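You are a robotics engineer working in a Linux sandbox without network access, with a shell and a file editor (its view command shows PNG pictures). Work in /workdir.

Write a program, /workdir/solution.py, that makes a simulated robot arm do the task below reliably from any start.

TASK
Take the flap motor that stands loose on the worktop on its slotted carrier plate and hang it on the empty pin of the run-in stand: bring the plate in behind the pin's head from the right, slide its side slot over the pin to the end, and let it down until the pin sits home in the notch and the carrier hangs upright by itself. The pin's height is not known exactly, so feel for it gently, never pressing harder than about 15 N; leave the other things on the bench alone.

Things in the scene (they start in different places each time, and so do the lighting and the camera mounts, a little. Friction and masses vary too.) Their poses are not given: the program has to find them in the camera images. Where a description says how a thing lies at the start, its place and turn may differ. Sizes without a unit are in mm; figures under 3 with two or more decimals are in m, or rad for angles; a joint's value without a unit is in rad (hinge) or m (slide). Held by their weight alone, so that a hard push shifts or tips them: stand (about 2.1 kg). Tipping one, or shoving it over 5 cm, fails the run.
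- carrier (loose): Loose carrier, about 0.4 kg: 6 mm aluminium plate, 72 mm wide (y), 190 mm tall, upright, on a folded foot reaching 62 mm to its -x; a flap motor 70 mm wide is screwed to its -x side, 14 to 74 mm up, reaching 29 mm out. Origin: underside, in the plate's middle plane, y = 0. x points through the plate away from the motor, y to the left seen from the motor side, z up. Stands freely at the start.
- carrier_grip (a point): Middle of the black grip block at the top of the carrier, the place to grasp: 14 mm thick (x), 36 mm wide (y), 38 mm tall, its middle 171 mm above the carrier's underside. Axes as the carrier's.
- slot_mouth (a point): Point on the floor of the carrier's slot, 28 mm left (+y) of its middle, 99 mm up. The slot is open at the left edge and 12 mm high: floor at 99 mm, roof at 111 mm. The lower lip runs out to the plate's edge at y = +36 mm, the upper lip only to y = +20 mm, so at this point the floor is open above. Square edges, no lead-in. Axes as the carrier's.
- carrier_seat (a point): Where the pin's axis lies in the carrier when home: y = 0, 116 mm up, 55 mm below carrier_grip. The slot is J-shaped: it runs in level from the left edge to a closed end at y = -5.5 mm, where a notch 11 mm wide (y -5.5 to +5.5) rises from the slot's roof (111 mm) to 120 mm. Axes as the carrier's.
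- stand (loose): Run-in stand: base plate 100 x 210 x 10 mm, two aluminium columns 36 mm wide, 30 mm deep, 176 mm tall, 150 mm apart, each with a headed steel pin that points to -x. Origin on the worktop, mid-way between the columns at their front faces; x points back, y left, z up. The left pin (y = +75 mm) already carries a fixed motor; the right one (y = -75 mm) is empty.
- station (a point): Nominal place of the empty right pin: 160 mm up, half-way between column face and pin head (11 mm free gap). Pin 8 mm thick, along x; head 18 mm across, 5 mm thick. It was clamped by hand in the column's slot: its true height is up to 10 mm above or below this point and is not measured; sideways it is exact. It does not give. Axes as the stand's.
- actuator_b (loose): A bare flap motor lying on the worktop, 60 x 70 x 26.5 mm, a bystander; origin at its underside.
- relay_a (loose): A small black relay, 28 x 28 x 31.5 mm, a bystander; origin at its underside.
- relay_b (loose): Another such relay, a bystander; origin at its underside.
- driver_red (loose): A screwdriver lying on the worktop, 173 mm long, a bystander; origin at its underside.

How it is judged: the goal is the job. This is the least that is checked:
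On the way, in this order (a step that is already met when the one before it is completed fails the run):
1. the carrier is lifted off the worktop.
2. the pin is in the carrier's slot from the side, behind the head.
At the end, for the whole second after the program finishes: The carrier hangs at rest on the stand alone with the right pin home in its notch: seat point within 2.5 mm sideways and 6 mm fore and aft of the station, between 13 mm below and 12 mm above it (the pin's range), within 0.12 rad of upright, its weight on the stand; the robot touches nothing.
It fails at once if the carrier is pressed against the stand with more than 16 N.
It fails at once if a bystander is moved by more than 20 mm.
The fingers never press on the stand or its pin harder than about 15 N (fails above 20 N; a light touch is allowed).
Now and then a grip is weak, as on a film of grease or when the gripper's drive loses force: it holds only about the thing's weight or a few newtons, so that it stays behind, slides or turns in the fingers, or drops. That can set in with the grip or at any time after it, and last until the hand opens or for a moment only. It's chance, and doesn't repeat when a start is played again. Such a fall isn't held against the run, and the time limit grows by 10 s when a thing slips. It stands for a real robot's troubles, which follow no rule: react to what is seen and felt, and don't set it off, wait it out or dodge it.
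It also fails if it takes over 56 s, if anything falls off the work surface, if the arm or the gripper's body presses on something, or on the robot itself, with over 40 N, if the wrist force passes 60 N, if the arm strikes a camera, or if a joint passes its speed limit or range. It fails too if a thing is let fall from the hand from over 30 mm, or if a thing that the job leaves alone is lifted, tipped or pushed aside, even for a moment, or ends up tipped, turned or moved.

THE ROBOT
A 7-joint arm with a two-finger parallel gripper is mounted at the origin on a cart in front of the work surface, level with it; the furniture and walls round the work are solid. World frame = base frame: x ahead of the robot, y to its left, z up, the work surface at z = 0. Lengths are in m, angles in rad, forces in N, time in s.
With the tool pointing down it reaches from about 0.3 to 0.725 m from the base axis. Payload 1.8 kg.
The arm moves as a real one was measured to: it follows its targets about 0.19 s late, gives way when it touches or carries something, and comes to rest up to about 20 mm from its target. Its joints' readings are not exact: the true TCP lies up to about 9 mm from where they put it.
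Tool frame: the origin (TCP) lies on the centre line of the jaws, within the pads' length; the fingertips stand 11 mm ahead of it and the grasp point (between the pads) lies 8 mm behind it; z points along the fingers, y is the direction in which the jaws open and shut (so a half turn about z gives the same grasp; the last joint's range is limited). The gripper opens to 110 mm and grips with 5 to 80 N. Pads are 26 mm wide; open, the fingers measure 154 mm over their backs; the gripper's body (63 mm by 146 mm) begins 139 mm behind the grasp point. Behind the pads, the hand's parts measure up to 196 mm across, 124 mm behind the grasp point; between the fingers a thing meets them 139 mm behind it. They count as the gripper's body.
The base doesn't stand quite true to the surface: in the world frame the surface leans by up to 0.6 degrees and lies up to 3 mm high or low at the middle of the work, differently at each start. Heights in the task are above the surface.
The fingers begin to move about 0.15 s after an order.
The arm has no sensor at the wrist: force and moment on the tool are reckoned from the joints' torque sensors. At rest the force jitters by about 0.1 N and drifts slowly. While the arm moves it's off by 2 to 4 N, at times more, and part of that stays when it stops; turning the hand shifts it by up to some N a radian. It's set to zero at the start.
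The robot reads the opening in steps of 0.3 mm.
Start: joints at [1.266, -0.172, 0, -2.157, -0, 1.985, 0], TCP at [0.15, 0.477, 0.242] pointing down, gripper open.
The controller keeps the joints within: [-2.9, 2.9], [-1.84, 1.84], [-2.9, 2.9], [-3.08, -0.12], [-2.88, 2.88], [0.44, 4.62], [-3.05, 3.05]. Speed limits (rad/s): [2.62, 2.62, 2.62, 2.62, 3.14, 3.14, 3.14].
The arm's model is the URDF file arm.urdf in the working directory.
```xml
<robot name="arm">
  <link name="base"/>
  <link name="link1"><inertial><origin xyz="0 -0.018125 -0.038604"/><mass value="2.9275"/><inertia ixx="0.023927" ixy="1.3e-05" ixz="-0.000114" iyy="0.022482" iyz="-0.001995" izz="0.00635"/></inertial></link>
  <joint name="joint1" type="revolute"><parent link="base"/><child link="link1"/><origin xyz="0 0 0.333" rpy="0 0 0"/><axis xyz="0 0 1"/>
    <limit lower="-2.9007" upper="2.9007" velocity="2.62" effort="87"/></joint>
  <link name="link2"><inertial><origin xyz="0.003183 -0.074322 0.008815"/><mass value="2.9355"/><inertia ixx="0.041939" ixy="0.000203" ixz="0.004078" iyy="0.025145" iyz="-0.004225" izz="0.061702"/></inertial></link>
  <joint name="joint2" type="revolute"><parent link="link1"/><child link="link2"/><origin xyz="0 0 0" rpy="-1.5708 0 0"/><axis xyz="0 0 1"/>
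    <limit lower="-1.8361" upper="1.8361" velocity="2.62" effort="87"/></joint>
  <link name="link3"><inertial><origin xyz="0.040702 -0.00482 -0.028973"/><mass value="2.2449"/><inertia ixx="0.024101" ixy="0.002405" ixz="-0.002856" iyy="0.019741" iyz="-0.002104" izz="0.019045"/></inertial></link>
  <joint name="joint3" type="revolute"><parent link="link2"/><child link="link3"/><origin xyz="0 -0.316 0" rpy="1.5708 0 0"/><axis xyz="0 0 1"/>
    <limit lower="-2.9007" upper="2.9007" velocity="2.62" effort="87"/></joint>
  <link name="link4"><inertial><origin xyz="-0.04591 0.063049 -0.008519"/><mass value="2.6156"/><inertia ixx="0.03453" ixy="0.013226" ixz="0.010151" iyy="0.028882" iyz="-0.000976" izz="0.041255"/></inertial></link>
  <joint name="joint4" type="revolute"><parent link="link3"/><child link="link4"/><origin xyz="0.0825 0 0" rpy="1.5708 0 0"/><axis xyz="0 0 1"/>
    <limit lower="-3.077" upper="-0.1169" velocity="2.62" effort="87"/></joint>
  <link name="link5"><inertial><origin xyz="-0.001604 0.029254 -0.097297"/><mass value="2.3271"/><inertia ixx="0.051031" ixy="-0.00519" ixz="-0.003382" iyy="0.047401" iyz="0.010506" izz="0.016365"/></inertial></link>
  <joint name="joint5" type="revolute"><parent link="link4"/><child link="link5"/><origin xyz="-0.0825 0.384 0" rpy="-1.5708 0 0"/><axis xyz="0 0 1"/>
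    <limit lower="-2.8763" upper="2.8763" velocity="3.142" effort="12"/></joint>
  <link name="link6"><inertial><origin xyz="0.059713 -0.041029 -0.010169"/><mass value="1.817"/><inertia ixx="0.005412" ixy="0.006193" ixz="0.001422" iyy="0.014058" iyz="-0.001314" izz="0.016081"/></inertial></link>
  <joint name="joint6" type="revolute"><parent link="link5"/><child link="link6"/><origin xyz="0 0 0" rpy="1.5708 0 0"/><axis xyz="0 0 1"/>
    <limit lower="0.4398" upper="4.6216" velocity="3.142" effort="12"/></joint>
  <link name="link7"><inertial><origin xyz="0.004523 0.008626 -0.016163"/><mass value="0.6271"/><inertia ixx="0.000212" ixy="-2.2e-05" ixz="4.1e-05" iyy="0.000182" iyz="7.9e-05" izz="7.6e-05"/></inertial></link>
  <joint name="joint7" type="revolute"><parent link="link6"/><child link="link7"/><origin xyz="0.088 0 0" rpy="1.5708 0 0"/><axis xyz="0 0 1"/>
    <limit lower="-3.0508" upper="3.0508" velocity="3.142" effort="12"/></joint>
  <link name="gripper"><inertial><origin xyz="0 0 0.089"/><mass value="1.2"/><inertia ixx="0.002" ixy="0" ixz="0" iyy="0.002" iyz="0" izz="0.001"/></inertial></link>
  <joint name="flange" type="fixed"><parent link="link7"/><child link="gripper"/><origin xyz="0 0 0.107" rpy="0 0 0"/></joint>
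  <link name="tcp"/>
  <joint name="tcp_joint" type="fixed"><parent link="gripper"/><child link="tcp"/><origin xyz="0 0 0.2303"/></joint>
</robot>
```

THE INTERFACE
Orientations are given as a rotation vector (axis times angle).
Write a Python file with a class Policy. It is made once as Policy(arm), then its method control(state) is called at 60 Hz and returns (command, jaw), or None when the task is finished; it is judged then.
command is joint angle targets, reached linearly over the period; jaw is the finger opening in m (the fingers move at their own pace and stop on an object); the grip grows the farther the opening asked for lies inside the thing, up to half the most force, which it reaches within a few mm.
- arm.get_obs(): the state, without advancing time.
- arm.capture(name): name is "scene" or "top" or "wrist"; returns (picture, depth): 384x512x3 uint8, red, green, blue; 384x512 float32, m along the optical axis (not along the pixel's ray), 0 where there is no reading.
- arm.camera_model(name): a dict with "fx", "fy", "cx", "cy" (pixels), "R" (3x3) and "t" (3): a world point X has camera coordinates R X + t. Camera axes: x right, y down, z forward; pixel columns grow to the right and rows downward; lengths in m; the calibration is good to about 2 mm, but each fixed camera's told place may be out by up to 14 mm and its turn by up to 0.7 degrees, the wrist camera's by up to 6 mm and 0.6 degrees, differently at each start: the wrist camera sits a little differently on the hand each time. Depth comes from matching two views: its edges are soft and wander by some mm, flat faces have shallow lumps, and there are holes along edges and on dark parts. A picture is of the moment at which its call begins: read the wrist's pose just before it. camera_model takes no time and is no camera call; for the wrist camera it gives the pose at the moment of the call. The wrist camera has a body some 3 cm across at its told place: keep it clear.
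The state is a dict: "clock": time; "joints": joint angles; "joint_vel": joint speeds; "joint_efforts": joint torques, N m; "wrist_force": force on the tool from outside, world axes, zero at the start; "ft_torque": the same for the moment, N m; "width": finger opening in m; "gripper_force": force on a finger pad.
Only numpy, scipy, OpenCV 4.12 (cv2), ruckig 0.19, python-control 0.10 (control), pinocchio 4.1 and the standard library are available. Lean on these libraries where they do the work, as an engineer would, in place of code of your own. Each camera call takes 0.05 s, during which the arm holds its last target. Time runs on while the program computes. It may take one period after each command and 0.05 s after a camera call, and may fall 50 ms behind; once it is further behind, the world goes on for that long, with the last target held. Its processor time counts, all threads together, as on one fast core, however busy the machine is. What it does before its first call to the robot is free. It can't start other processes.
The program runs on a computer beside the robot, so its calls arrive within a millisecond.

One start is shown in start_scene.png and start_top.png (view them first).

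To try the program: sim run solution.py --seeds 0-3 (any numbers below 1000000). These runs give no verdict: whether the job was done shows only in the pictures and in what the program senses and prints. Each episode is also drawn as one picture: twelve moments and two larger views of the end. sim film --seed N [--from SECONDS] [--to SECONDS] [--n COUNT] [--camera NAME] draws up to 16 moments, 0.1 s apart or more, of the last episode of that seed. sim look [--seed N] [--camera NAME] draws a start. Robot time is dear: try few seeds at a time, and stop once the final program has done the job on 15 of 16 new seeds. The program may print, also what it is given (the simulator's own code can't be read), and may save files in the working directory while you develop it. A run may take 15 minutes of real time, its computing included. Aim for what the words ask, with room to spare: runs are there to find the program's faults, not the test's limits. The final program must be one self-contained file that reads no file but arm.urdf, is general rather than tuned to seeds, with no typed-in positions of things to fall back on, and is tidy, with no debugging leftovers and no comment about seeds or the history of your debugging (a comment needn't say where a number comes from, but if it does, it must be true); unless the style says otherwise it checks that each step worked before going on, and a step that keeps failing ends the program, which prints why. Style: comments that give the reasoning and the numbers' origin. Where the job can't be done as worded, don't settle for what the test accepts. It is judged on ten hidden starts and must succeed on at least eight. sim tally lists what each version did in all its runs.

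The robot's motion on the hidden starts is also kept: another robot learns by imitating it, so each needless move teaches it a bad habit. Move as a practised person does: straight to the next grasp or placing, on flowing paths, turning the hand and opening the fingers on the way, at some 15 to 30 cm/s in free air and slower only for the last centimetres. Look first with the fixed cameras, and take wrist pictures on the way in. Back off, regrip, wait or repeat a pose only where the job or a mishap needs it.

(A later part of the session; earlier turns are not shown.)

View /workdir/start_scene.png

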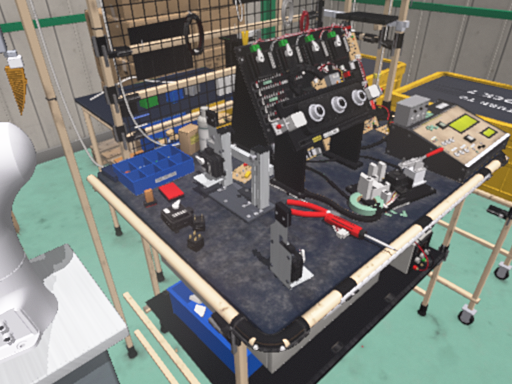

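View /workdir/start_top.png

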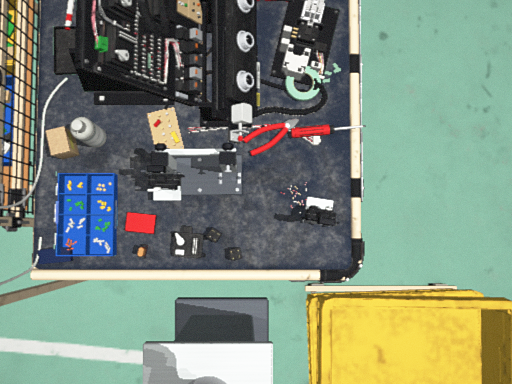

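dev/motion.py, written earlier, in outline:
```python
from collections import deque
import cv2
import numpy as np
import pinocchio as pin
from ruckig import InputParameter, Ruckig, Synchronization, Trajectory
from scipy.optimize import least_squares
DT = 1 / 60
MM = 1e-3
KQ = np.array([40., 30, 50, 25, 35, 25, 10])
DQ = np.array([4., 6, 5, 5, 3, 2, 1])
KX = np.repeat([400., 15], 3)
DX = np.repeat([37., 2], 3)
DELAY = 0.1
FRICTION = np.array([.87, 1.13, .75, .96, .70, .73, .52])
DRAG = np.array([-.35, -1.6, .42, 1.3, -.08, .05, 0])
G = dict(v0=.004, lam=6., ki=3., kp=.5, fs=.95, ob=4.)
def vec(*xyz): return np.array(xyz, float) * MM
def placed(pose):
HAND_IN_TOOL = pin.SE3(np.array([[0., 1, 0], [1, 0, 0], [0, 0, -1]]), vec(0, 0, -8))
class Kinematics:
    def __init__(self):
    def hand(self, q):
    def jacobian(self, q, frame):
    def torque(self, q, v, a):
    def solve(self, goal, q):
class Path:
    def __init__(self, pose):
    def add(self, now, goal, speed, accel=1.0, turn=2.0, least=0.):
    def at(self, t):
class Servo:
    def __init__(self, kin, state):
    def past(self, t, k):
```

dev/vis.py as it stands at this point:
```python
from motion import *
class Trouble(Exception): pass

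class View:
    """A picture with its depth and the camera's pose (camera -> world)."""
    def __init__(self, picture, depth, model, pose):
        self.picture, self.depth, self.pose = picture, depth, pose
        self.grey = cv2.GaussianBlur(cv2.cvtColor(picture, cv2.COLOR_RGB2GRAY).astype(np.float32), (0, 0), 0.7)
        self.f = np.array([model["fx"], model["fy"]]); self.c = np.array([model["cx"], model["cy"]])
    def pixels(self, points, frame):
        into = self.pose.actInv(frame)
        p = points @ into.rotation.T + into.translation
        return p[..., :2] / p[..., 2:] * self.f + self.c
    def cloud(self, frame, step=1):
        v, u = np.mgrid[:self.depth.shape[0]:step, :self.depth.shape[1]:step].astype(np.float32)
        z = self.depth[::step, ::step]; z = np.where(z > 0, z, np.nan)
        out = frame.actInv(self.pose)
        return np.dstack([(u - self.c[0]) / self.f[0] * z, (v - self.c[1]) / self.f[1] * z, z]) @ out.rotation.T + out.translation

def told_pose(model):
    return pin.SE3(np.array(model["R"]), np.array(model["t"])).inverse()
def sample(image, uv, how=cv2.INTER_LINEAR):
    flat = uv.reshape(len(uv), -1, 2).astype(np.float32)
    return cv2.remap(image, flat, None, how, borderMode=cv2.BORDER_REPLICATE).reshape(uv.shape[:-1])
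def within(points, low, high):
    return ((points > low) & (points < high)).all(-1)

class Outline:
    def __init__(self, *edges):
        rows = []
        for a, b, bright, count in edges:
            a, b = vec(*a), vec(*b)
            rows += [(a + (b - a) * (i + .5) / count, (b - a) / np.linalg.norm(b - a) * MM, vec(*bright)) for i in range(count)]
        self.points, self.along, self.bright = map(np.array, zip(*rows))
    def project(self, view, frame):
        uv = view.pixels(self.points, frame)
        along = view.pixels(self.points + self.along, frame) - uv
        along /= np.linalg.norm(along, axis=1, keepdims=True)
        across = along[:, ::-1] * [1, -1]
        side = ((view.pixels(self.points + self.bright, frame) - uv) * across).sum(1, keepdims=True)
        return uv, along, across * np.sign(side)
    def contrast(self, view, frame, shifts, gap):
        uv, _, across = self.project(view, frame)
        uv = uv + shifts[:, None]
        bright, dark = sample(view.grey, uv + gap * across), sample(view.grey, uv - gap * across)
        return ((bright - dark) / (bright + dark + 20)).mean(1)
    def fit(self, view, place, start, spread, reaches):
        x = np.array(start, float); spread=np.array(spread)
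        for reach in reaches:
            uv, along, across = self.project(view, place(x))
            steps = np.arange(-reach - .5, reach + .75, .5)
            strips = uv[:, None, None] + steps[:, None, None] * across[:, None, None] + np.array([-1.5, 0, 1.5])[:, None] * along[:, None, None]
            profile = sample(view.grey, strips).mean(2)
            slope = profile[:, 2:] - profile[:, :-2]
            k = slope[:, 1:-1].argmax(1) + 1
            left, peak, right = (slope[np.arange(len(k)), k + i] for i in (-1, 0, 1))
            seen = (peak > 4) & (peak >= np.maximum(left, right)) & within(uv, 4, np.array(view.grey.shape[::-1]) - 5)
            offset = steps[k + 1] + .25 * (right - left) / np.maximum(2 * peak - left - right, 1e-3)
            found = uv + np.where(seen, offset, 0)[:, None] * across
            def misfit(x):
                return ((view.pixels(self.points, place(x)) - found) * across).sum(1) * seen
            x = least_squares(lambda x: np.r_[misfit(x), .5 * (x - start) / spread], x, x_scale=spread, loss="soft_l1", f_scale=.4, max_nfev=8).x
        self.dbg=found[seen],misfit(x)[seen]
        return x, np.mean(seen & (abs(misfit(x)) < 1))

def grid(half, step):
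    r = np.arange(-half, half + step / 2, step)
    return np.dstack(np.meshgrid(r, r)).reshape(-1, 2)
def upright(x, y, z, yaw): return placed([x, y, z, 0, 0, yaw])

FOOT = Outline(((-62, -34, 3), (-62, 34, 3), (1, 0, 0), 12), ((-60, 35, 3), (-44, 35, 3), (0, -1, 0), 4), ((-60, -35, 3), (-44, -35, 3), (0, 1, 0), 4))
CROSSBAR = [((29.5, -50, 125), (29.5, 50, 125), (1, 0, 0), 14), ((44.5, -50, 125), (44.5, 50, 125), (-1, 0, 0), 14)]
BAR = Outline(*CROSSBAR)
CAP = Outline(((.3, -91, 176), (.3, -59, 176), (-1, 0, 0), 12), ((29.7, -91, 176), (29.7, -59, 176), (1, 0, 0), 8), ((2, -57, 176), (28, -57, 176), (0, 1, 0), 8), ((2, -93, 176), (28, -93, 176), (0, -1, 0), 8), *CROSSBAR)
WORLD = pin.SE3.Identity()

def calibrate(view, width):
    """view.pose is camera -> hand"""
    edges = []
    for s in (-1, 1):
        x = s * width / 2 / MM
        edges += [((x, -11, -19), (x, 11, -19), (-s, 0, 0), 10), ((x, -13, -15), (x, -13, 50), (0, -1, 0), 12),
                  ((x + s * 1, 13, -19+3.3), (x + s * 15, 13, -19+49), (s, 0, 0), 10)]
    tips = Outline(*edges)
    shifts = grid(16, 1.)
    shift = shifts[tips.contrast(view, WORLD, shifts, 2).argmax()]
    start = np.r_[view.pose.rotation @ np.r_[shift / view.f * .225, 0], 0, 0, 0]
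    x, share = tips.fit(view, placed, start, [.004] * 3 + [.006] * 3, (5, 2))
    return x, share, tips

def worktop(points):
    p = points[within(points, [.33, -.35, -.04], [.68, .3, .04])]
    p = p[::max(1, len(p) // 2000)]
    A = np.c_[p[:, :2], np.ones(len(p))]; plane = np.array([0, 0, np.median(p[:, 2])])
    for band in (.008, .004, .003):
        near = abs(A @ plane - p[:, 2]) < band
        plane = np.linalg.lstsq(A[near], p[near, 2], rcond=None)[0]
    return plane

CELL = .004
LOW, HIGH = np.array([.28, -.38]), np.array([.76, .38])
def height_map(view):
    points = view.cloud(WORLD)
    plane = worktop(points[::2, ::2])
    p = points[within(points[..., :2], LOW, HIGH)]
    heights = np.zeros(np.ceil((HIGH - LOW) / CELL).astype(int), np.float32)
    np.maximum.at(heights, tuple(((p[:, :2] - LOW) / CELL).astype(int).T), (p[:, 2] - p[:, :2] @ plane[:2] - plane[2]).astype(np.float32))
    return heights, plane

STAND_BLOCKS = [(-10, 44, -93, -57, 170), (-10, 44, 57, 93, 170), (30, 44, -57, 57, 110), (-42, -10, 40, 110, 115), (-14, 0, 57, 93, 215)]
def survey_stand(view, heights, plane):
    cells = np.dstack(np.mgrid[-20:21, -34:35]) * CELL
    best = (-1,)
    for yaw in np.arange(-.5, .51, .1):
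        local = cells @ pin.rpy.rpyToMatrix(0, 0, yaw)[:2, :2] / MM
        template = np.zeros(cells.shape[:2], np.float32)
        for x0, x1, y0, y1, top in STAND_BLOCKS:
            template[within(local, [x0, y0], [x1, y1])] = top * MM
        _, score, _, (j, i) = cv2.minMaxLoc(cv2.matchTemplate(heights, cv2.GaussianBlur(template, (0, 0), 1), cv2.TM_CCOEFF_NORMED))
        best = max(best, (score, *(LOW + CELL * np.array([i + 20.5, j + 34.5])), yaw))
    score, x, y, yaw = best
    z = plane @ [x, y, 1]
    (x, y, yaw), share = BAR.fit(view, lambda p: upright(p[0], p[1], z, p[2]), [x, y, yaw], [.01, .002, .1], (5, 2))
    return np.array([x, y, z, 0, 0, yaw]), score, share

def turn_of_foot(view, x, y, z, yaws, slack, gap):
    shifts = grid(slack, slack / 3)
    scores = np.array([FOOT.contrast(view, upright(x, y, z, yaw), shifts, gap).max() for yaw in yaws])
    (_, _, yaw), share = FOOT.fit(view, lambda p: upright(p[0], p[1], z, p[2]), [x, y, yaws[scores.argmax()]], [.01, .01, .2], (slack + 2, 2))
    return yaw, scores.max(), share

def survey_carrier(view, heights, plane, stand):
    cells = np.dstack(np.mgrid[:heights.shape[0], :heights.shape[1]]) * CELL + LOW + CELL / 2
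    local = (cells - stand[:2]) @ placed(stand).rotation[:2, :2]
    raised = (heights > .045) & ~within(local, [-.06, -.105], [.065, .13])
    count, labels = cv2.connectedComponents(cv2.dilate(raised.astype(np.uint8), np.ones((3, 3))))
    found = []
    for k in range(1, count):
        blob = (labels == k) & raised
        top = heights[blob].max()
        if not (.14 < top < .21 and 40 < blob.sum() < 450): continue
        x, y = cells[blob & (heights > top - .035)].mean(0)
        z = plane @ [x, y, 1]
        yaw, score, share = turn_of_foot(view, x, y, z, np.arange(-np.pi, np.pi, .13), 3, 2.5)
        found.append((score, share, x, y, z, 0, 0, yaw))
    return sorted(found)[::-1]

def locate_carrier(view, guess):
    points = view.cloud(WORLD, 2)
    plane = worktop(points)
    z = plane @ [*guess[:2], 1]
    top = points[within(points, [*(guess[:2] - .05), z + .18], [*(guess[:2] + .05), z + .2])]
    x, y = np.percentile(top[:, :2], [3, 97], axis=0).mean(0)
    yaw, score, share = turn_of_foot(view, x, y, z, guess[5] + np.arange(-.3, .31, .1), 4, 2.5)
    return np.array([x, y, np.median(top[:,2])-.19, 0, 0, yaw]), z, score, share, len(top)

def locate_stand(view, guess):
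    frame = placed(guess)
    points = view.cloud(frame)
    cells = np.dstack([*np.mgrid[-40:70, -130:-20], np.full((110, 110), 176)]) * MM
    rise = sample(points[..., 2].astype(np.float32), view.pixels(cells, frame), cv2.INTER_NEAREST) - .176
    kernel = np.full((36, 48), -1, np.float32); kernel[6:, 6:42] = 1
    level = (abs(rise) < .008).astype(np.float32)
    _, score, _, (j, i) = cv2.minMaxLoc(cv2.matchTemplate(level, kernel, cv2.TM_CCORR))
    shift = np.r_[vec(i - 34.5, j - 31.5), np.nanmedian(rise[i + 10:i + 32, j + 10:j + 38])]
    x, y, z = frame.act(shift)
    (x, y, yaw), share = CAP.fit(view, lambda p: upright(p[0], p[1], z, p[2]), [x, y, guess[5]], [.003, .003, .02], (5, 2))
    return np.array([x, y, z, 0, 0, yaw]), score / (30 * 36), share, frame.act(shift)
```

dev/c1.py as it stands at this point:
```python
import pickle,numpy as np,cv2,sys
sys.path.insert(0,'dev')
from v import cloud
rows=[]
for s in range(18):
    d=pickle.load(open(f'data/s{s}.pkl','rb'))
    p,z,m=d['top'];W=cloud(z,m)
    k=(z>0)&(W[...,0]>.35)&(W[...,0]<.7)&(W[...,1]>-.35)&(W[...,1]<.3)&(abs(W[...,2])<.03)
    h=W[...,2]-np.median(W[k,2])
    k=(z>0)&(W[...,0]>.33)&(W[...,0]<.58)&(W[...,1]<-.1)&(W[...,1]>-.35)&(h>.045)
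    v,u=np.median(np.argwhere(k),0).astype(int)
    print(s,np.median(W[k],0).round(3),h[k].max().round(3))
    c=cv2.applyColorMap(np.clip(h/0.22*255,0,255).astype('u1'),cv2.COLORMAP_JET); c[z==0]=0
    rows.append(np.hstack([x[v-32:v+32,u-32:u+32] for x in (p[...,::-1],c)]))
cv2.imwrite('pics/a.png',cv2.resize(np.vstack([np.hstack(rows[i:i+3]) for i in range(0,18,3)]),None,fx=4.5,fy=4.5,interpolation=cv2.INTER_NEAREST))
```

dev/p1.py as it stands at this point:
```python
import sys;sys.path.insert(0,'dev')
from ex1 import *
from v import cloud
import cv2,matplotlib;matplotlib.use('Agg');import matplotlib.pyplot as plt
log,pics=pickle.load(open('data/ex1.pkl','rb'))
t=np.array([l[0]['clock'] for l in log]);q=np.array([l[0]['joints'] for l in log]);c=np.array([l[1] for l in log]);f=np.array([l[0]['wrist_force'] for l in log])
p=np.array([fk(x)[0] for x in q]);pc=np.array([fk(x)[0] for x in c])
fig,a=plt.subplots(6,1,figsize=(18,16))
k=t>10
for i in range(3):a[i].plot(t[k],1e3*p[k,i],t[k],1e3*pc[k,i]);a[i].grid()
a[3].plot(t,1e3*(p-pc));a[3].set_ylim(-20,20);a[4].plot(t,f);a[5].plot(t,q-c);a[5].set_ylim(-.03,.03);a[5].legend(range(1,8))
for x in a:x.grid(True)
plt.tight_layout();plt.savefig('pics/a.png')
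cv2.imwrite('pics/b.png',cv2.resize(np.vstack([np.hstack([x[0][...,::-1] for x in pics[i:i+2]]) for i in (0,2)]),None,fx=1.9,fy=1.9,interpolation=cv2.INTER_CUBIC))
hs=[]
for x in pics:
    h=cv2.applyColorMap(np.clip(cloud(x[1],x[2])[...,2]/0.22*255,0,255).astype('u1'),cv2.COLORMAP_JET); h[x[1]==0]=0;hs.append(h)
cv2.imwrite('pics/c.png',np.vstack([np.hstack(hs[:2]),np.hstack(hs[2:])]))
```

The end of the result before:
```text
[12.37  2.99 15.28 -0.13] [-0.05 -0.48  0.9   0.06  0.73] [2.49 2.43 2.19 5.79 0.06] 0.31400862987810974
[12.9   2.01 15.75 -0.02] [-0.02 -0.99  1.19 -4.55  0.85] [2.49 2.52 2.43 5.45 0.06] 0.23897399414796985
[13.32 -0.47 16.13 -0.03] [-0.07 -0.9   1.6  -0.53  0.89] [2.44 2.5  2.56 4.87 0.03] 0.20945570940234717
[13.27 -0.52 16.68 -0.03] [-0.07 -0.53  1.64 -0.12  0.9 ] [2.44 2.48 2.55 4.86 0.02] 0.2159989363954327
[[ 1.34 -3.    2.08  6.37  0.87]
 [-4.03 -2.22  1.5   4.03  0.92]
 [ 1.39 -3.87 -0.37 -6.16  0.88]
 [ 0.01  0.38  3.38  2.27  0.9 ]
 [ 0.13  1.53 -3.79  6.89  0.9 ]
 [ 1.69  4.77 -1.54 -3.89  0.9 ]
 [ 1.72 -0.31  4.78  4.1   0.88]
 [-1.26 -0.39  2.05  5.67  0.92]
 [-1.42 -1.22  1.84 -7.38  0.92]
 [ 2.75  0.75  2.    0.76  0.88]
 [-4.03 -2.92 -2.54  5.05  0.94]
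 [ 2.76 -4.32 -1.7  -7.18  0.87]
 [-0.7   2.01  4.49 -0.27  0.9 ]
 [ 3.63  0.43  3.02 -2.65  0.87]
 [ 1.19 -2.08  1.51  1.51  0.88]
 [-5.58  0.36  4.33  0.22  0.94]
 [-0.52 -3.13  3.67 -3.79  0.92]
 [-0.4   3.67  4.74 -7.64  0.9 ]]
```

```bash
cd /workdir; python3 - <<'E'
s=open('dev/vis.py').read()
a=s.index('def calibrate');b=s.index('def worktop')
s=s[:a]+'''def calibrate(view, width):
    edges = []
    for s in (-1, 1):
        x = s * (width / 2 / MM + .3)
        edges += [((x, -10, -19), (x, 10, -19), (-s, 0, 0), 10), ((x, -13.2, -17), (x, -13.2, 11), (0, -1, 0), 8),
                  ((x + s * 1, 13.2, -16), (x + s * 16, 13.2, 11), (s, 0, 0), 8)]
    tips = Outline(*edges)
    shifts = grid(16, 1.)
    shift = shifts[tips.contrast(view, WORLD, shifts, 1.5).argmax()]
    start = np.r_[view.pose.rotation @ np.r_[shift / view.f * .225, 0], 0]
    x, share = tips.fit(view, lambda p: upright(*p), start, [.004] * 3 + [.01], (3, 1.5))
    return upright(*x).actInv(view.pose), share

'''+s[b:]
open('dev/vis.py','w').write(s)
E
cat > dev/v1.py <<'E'
import sys,pickle,os,time;sys.path.insert(0,'/workdir/dev')
from vis import *
G['v0']=.005
np.set_printoptions(precision=4,suppress=True,linewidth=170)
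class Policy:
    def __init__(s,arm):
        s.arm=arm;s.kin=Kinematics();s.job=s.run();s.servo=None;s.log=[];s.pics=[];s.jaw=.11;s.force=np.zeros(3);s.raw=np.zeros(3)
    def control(s,st):
        s.st=st
        if s.servo is None:
            s.servo=Servo(s.kin,st);H=s.kin.hand(st['joints']);s.path=Path(np.r_[H.translation,pin.rpy.matrixToRpy(H.rotation)])
        s.sense()
        try: next(s.job)
        except Exception as e:
            import traceback
            if not isinstance(e,StopIteration):traceback.print_exc(file=sys.stdout)
            n='data/r_%d.pkl'%os.getpid();print(n);pickle.dump((s.log,s.pics),open(n,'wb'));return None
        st=s.arm.get_obs()
        last=s.servo.sent[-1]
        if st['clock']-last[0]>1.5*DT: s.servo.sent.append((st['clock']-DT,last[1],s.kin.solve(placed(s.path.at(st['clock']-DT)),last[2])))
        c=s.servo.command(st,s.path);s.log.append((st,c,s.path.at(st['clock']-.1),s.raw.copy(),s.servo.drag.copy()))
        return c,s.jaw
    def sense(s):
        st=s.st;q=st['joints'];v=st['joint_vel'];k=s.kin;J=k.jacobian(q,k.flange_id)
        e=s.servo.past(st['clock']-DELAY,1)-q
        tau=KQ*e-DQ*v+J.T@(KX*(J@e)-DX*(J@v))
        r=st['joint_efforts']-k.torque(q,0*q,0*q)-tau
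        s.raw=st['wrist_force']+np.linalg.lstsq(J.T,r,rcond=None)[0][:3];s.force=s.force+.3*(s.raw-s.force)
    @property
    def t(s):return s.st['clock']
    def look(s,name='wrist',tag=''):
        st=s.arm.get_obs();m=s.arm.camera_model(name);p,z=s.arm.capture(name);s.st=s.arm.get_obs()
        s.pics.append((tag,p,z,m,st,getattr(s,'cam',None)))
        return View(p,z,m,s.kin.hand(st['joints'])*s.cam if name=='wrist' and hasattr(s,'cam') else told_pose(m))
    def until(s,t):
        while s.t<t:yield
    def go(s,goal,*a,**k):return s.path.add(s.t,goal,*a,**k)
    def pose(s):
        H=s.kin.hand(s.st['joints']);return np.r_[H.translation,s.path.at(s.t)[3:]]
    def feel(s,d,speed):
        d=s.R@d;u=d/np.linalg.norm(d);f0=s.force.copy();p0=s.pose();end=s.go(s.path.goal+np.r_[d,0,0,0],speed,.3)
        while s.t<end+.3:
            yield
            f=-(s.force-f0)@u;s.servo.learn=f<.8
            if f>2:break
        p=s.pose();print('feel',s.t,f,s.R.T@(p-p0)[:3]*1e3, s.R.T@(p-s.stand)[:3]*1e3)
        g=s.path.at(s.t);g[:3]+=u*(u@(p-g)[:3]);s.path=Path(g)
    def run(s):
        v=s.look();v.pose=s.kin.hand(s.st['joints']).actInv(v.pose);s.cam,sh=calibrate(v,s.st['width'])
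        v=s.look('top');H,pl=height_map(v);S,sc,shr=survey_stand(v,H,pl);C=np.array(survey_carrier(v,H,pl,S)[0][2:]);s.st=s.arm.get_obs()
        print(s.t,sh,S,C)
        def grip(C,up=0):
            mid=np.arctan2(C[1],C[0])-np.pi/2;turn=np.clip((C[5]-mid+np.pi)%(2*np.pi)-np.pi,-2.98,2.98)
            return np.r_[C[:2],C[2]+.171+up,0,0,mid+turn]
        g=s.path.goal.copy();g[:2]*=.7;g[2]=.29;s.jaw=.046
        e=s.go(g,.3);yield from s.until(e-.45)
        hover=grip(C,.1);g=g.copy();g[:2]=.33,.17
        e=s.go(g,.3);yield from s.until(s.t+.25)
        g=g.copy();g[5]=hover[5];e2=s.go(g,.3,turn=2.4,least=2.1);yield from s.until(e-.5)
        e=s.go(hover,.3,least=e2-s.t);yield from s.until(max(e,e2)-.15)
        r=locate_carrier(s.look(tag='carrier'),C);print(s.t,r);S[:3]+=(r[0]-C)[:3];C=r[0]
        g=grip(C,.1);g[2]=s.path.goal[2];s.go(g,.1);e=s.go(grip(C),.16,.6);yield from s.until(e-.05)
        s.jaw=0;s.look(tag='pre');yield from s.until(e+.7);print(s.t,s.st['width'],s.st['gripper_force']);s.look(tag='held')
        def at(x,y,z): return np.r_[placed(S).act(vec(x-5.5,y-75,z+171)),0,.015,S[5]]
        g=s.path.goal.copy();g[2]+=.045;e=s.go(g,.15);yield from s.until(e-.25)
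        e=s.go(at(-8,-105,45),.22,turn=2.4);yield from s.until(s.t+.3);s.look(tag='lift');yield from s.until(e-.1)
        r=locate_stand(s.look(tag='stand'),S);print(s.t,r);S=r[0]
        e=s.go(at(0,-28,39),.08,.4);yield from s.until(s.t+.6)
        r=locate_stand(s.look(tag='stand'),S);print(s.t,r);S=r[0];s.go(at(0,-28,39),.03)
        yield from s.until(e+.1);r=locate_stand(s.look(tag='entry'),S);print(s.t,r);s.stand=S;s.R=placed(S).rotation
        yield from s.feel(vec(0,0,33),.018);s.look(tag='floor')
        e=s.go(s.path.goal-[0,0,.002,0,0,0],.02);yield from s.until(e+.15)
        yield from s.feel(vec(0,36,0),.022)
        e=s.go(s.path.goal+np.r_[s.R@vec(0,-1.3,0),0,0,0],.02);yield from s.until(e+.15);s.look(tag='end')
        yield from s.feel(vec(0,0,-17),.015);yield from s.until(s.t+.2);s.look(tag='home')
        s.jaw=.036;yield from s.until(s.t+.5);s.look(tag='open');s.servo.learn=True
        e=s.go(s.path.goal+[0,0,.08,0,0,0],.15);yield from s.until(e+.3);s.look(tag='done');s.look('scene','scene')
E
cat > dev/pl.py <<'E'
import sys,pickle;sys.path.insert(0,'dev')
from motion import *
import matplotlib;matplotlib.use('Agg');import matplotlib.pyplot as plt
log,pics=pickle.load(open(sys.argv[1],'rb'));kin=Kinematics()
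t=np.array([l[0]['clock'] for l in log]);H=[kin.hand(l[0]['joints']) for l in log];p=np.array([h.translation for h in H]);r=np.array([l[2] for l in log])
fig,a=plt.subplots(6,1,figsize=(18,15),sharex=True)
a[0].plot(t,(p-r[:,:3])*1e3);a[0].set_ylim(-6,6);a[0].set_title('err mm')
a[1].plot(t,[pin.log3(h.rotation@placed(x).rotation.T)*1e3 for h,x in zip(H,r)]);a[1].set_ylim(-20,20)
a[2].plot(t,[l[3] for l in log]);a[2].plot(t,[l[0]['wrist_force'] for l in log],alpha=.2);a[2].set_ylim(-12,8)
a[3].plot(t[1:],np.linalg.norm(np.diff(p,axis=0),axis=1)/np.diff(t));a[4].plot(t,[l[4] for l in log]);a[5].plot(t,[(l[0]['width']*1e3,l[0]['gripper_force']) for l in log])
for x in a:x.grid()
plt.tight_layout();plt.savefig('pics/a.png')
P=[x for x in pics[2:] if x[0]!='scene'][-12:]
ims=[cv2.putText(cv2.resize((255*(x[1][100:300,170:330,::-1]/255)**.7).astype('u1'),None,fx=3,fy=3,interpolation=cv2.INTER_CUBIC),x[0],(5,20),0,.7,(0,0,255),2) for x in P]
ims+=[ims[0]*0]*(-len(ims)%4)
cv2.imwrite('pics/b.png',np.vstack([np.hstack(ims[i:i+4]) for i in range(0,len(ims),4)]))
E
sim run dev/v1.py --seeds 0 | tee /tmp/o.txt; python3 dev/pl.py $(grep -o 'data/r_.*pkl' /tmp/o.txt)
```

View /workdir/pics/a.png

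View /workdir/pics/b.png

```text
seed 0: ran (16.47 s, 0.11 s of it while the program computed)
  peaks (forces smoothed over 0.04 s; joint_speed as a share of its limit): {'wrist_N': 6.66, 'joint_speed': 0.52}
  printed:
    0.15 0.8846153846153846 [0.5507 0.046  0.0005 0.     0.     0.0464] [ 0.438  -0.1886 -0.0011  0.      0.     -1.0739]
    3.05 (array([ 0.4362, -0.1968,  0.0042,  0.    ,  0.    , -1.0916]), np.float64(0.004277230113911461), np.float32(0.4321103), np.float64(0.8), 143)
    4.8167 0.012173 39.9967738927171
    6.4167 (array([0.5526, 0.0382, 0.0036, 0.    , 0.    , 0.0153]), 0.9166666666666666, np.float64(0.515625), array([0.5505, 0.0374, 0.0036]))
    7.0667 (array([0.5523, 0.039 , 0.0039, 0.    , 0.    , 0.0142]), 0.8916665536385996, np.float64(0.53125), array([0.5531, 0.0397, 0.0039]))
    7.95 (array([0.5511, 0.0404, 0.005 , 0.    , 0.    , 0.0207]), 0.9129628499348958, np.float64(0.703125), array([0.5518, 0.0404, 0.005 ]))
    feel 9.3667 2.0997598995097295 [-0.1524  0.4048 20.6434] [  -5.405  -103.0669  227.4087]
    feel 11.7833 2.096130820484822 [ 0.6716 32.513  -0.9227] [ -5.7533 -70.3616 222.0375]
    feel 13.0333 2.623368792454322 [ 0.579  -0.3579 -8.2543] [ -5.2234 -71.7808 214.0114]
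    data/r_1505.pkl
seed 0 drawn, picture: /workdir/pics/film_20_0.png
1 run
```

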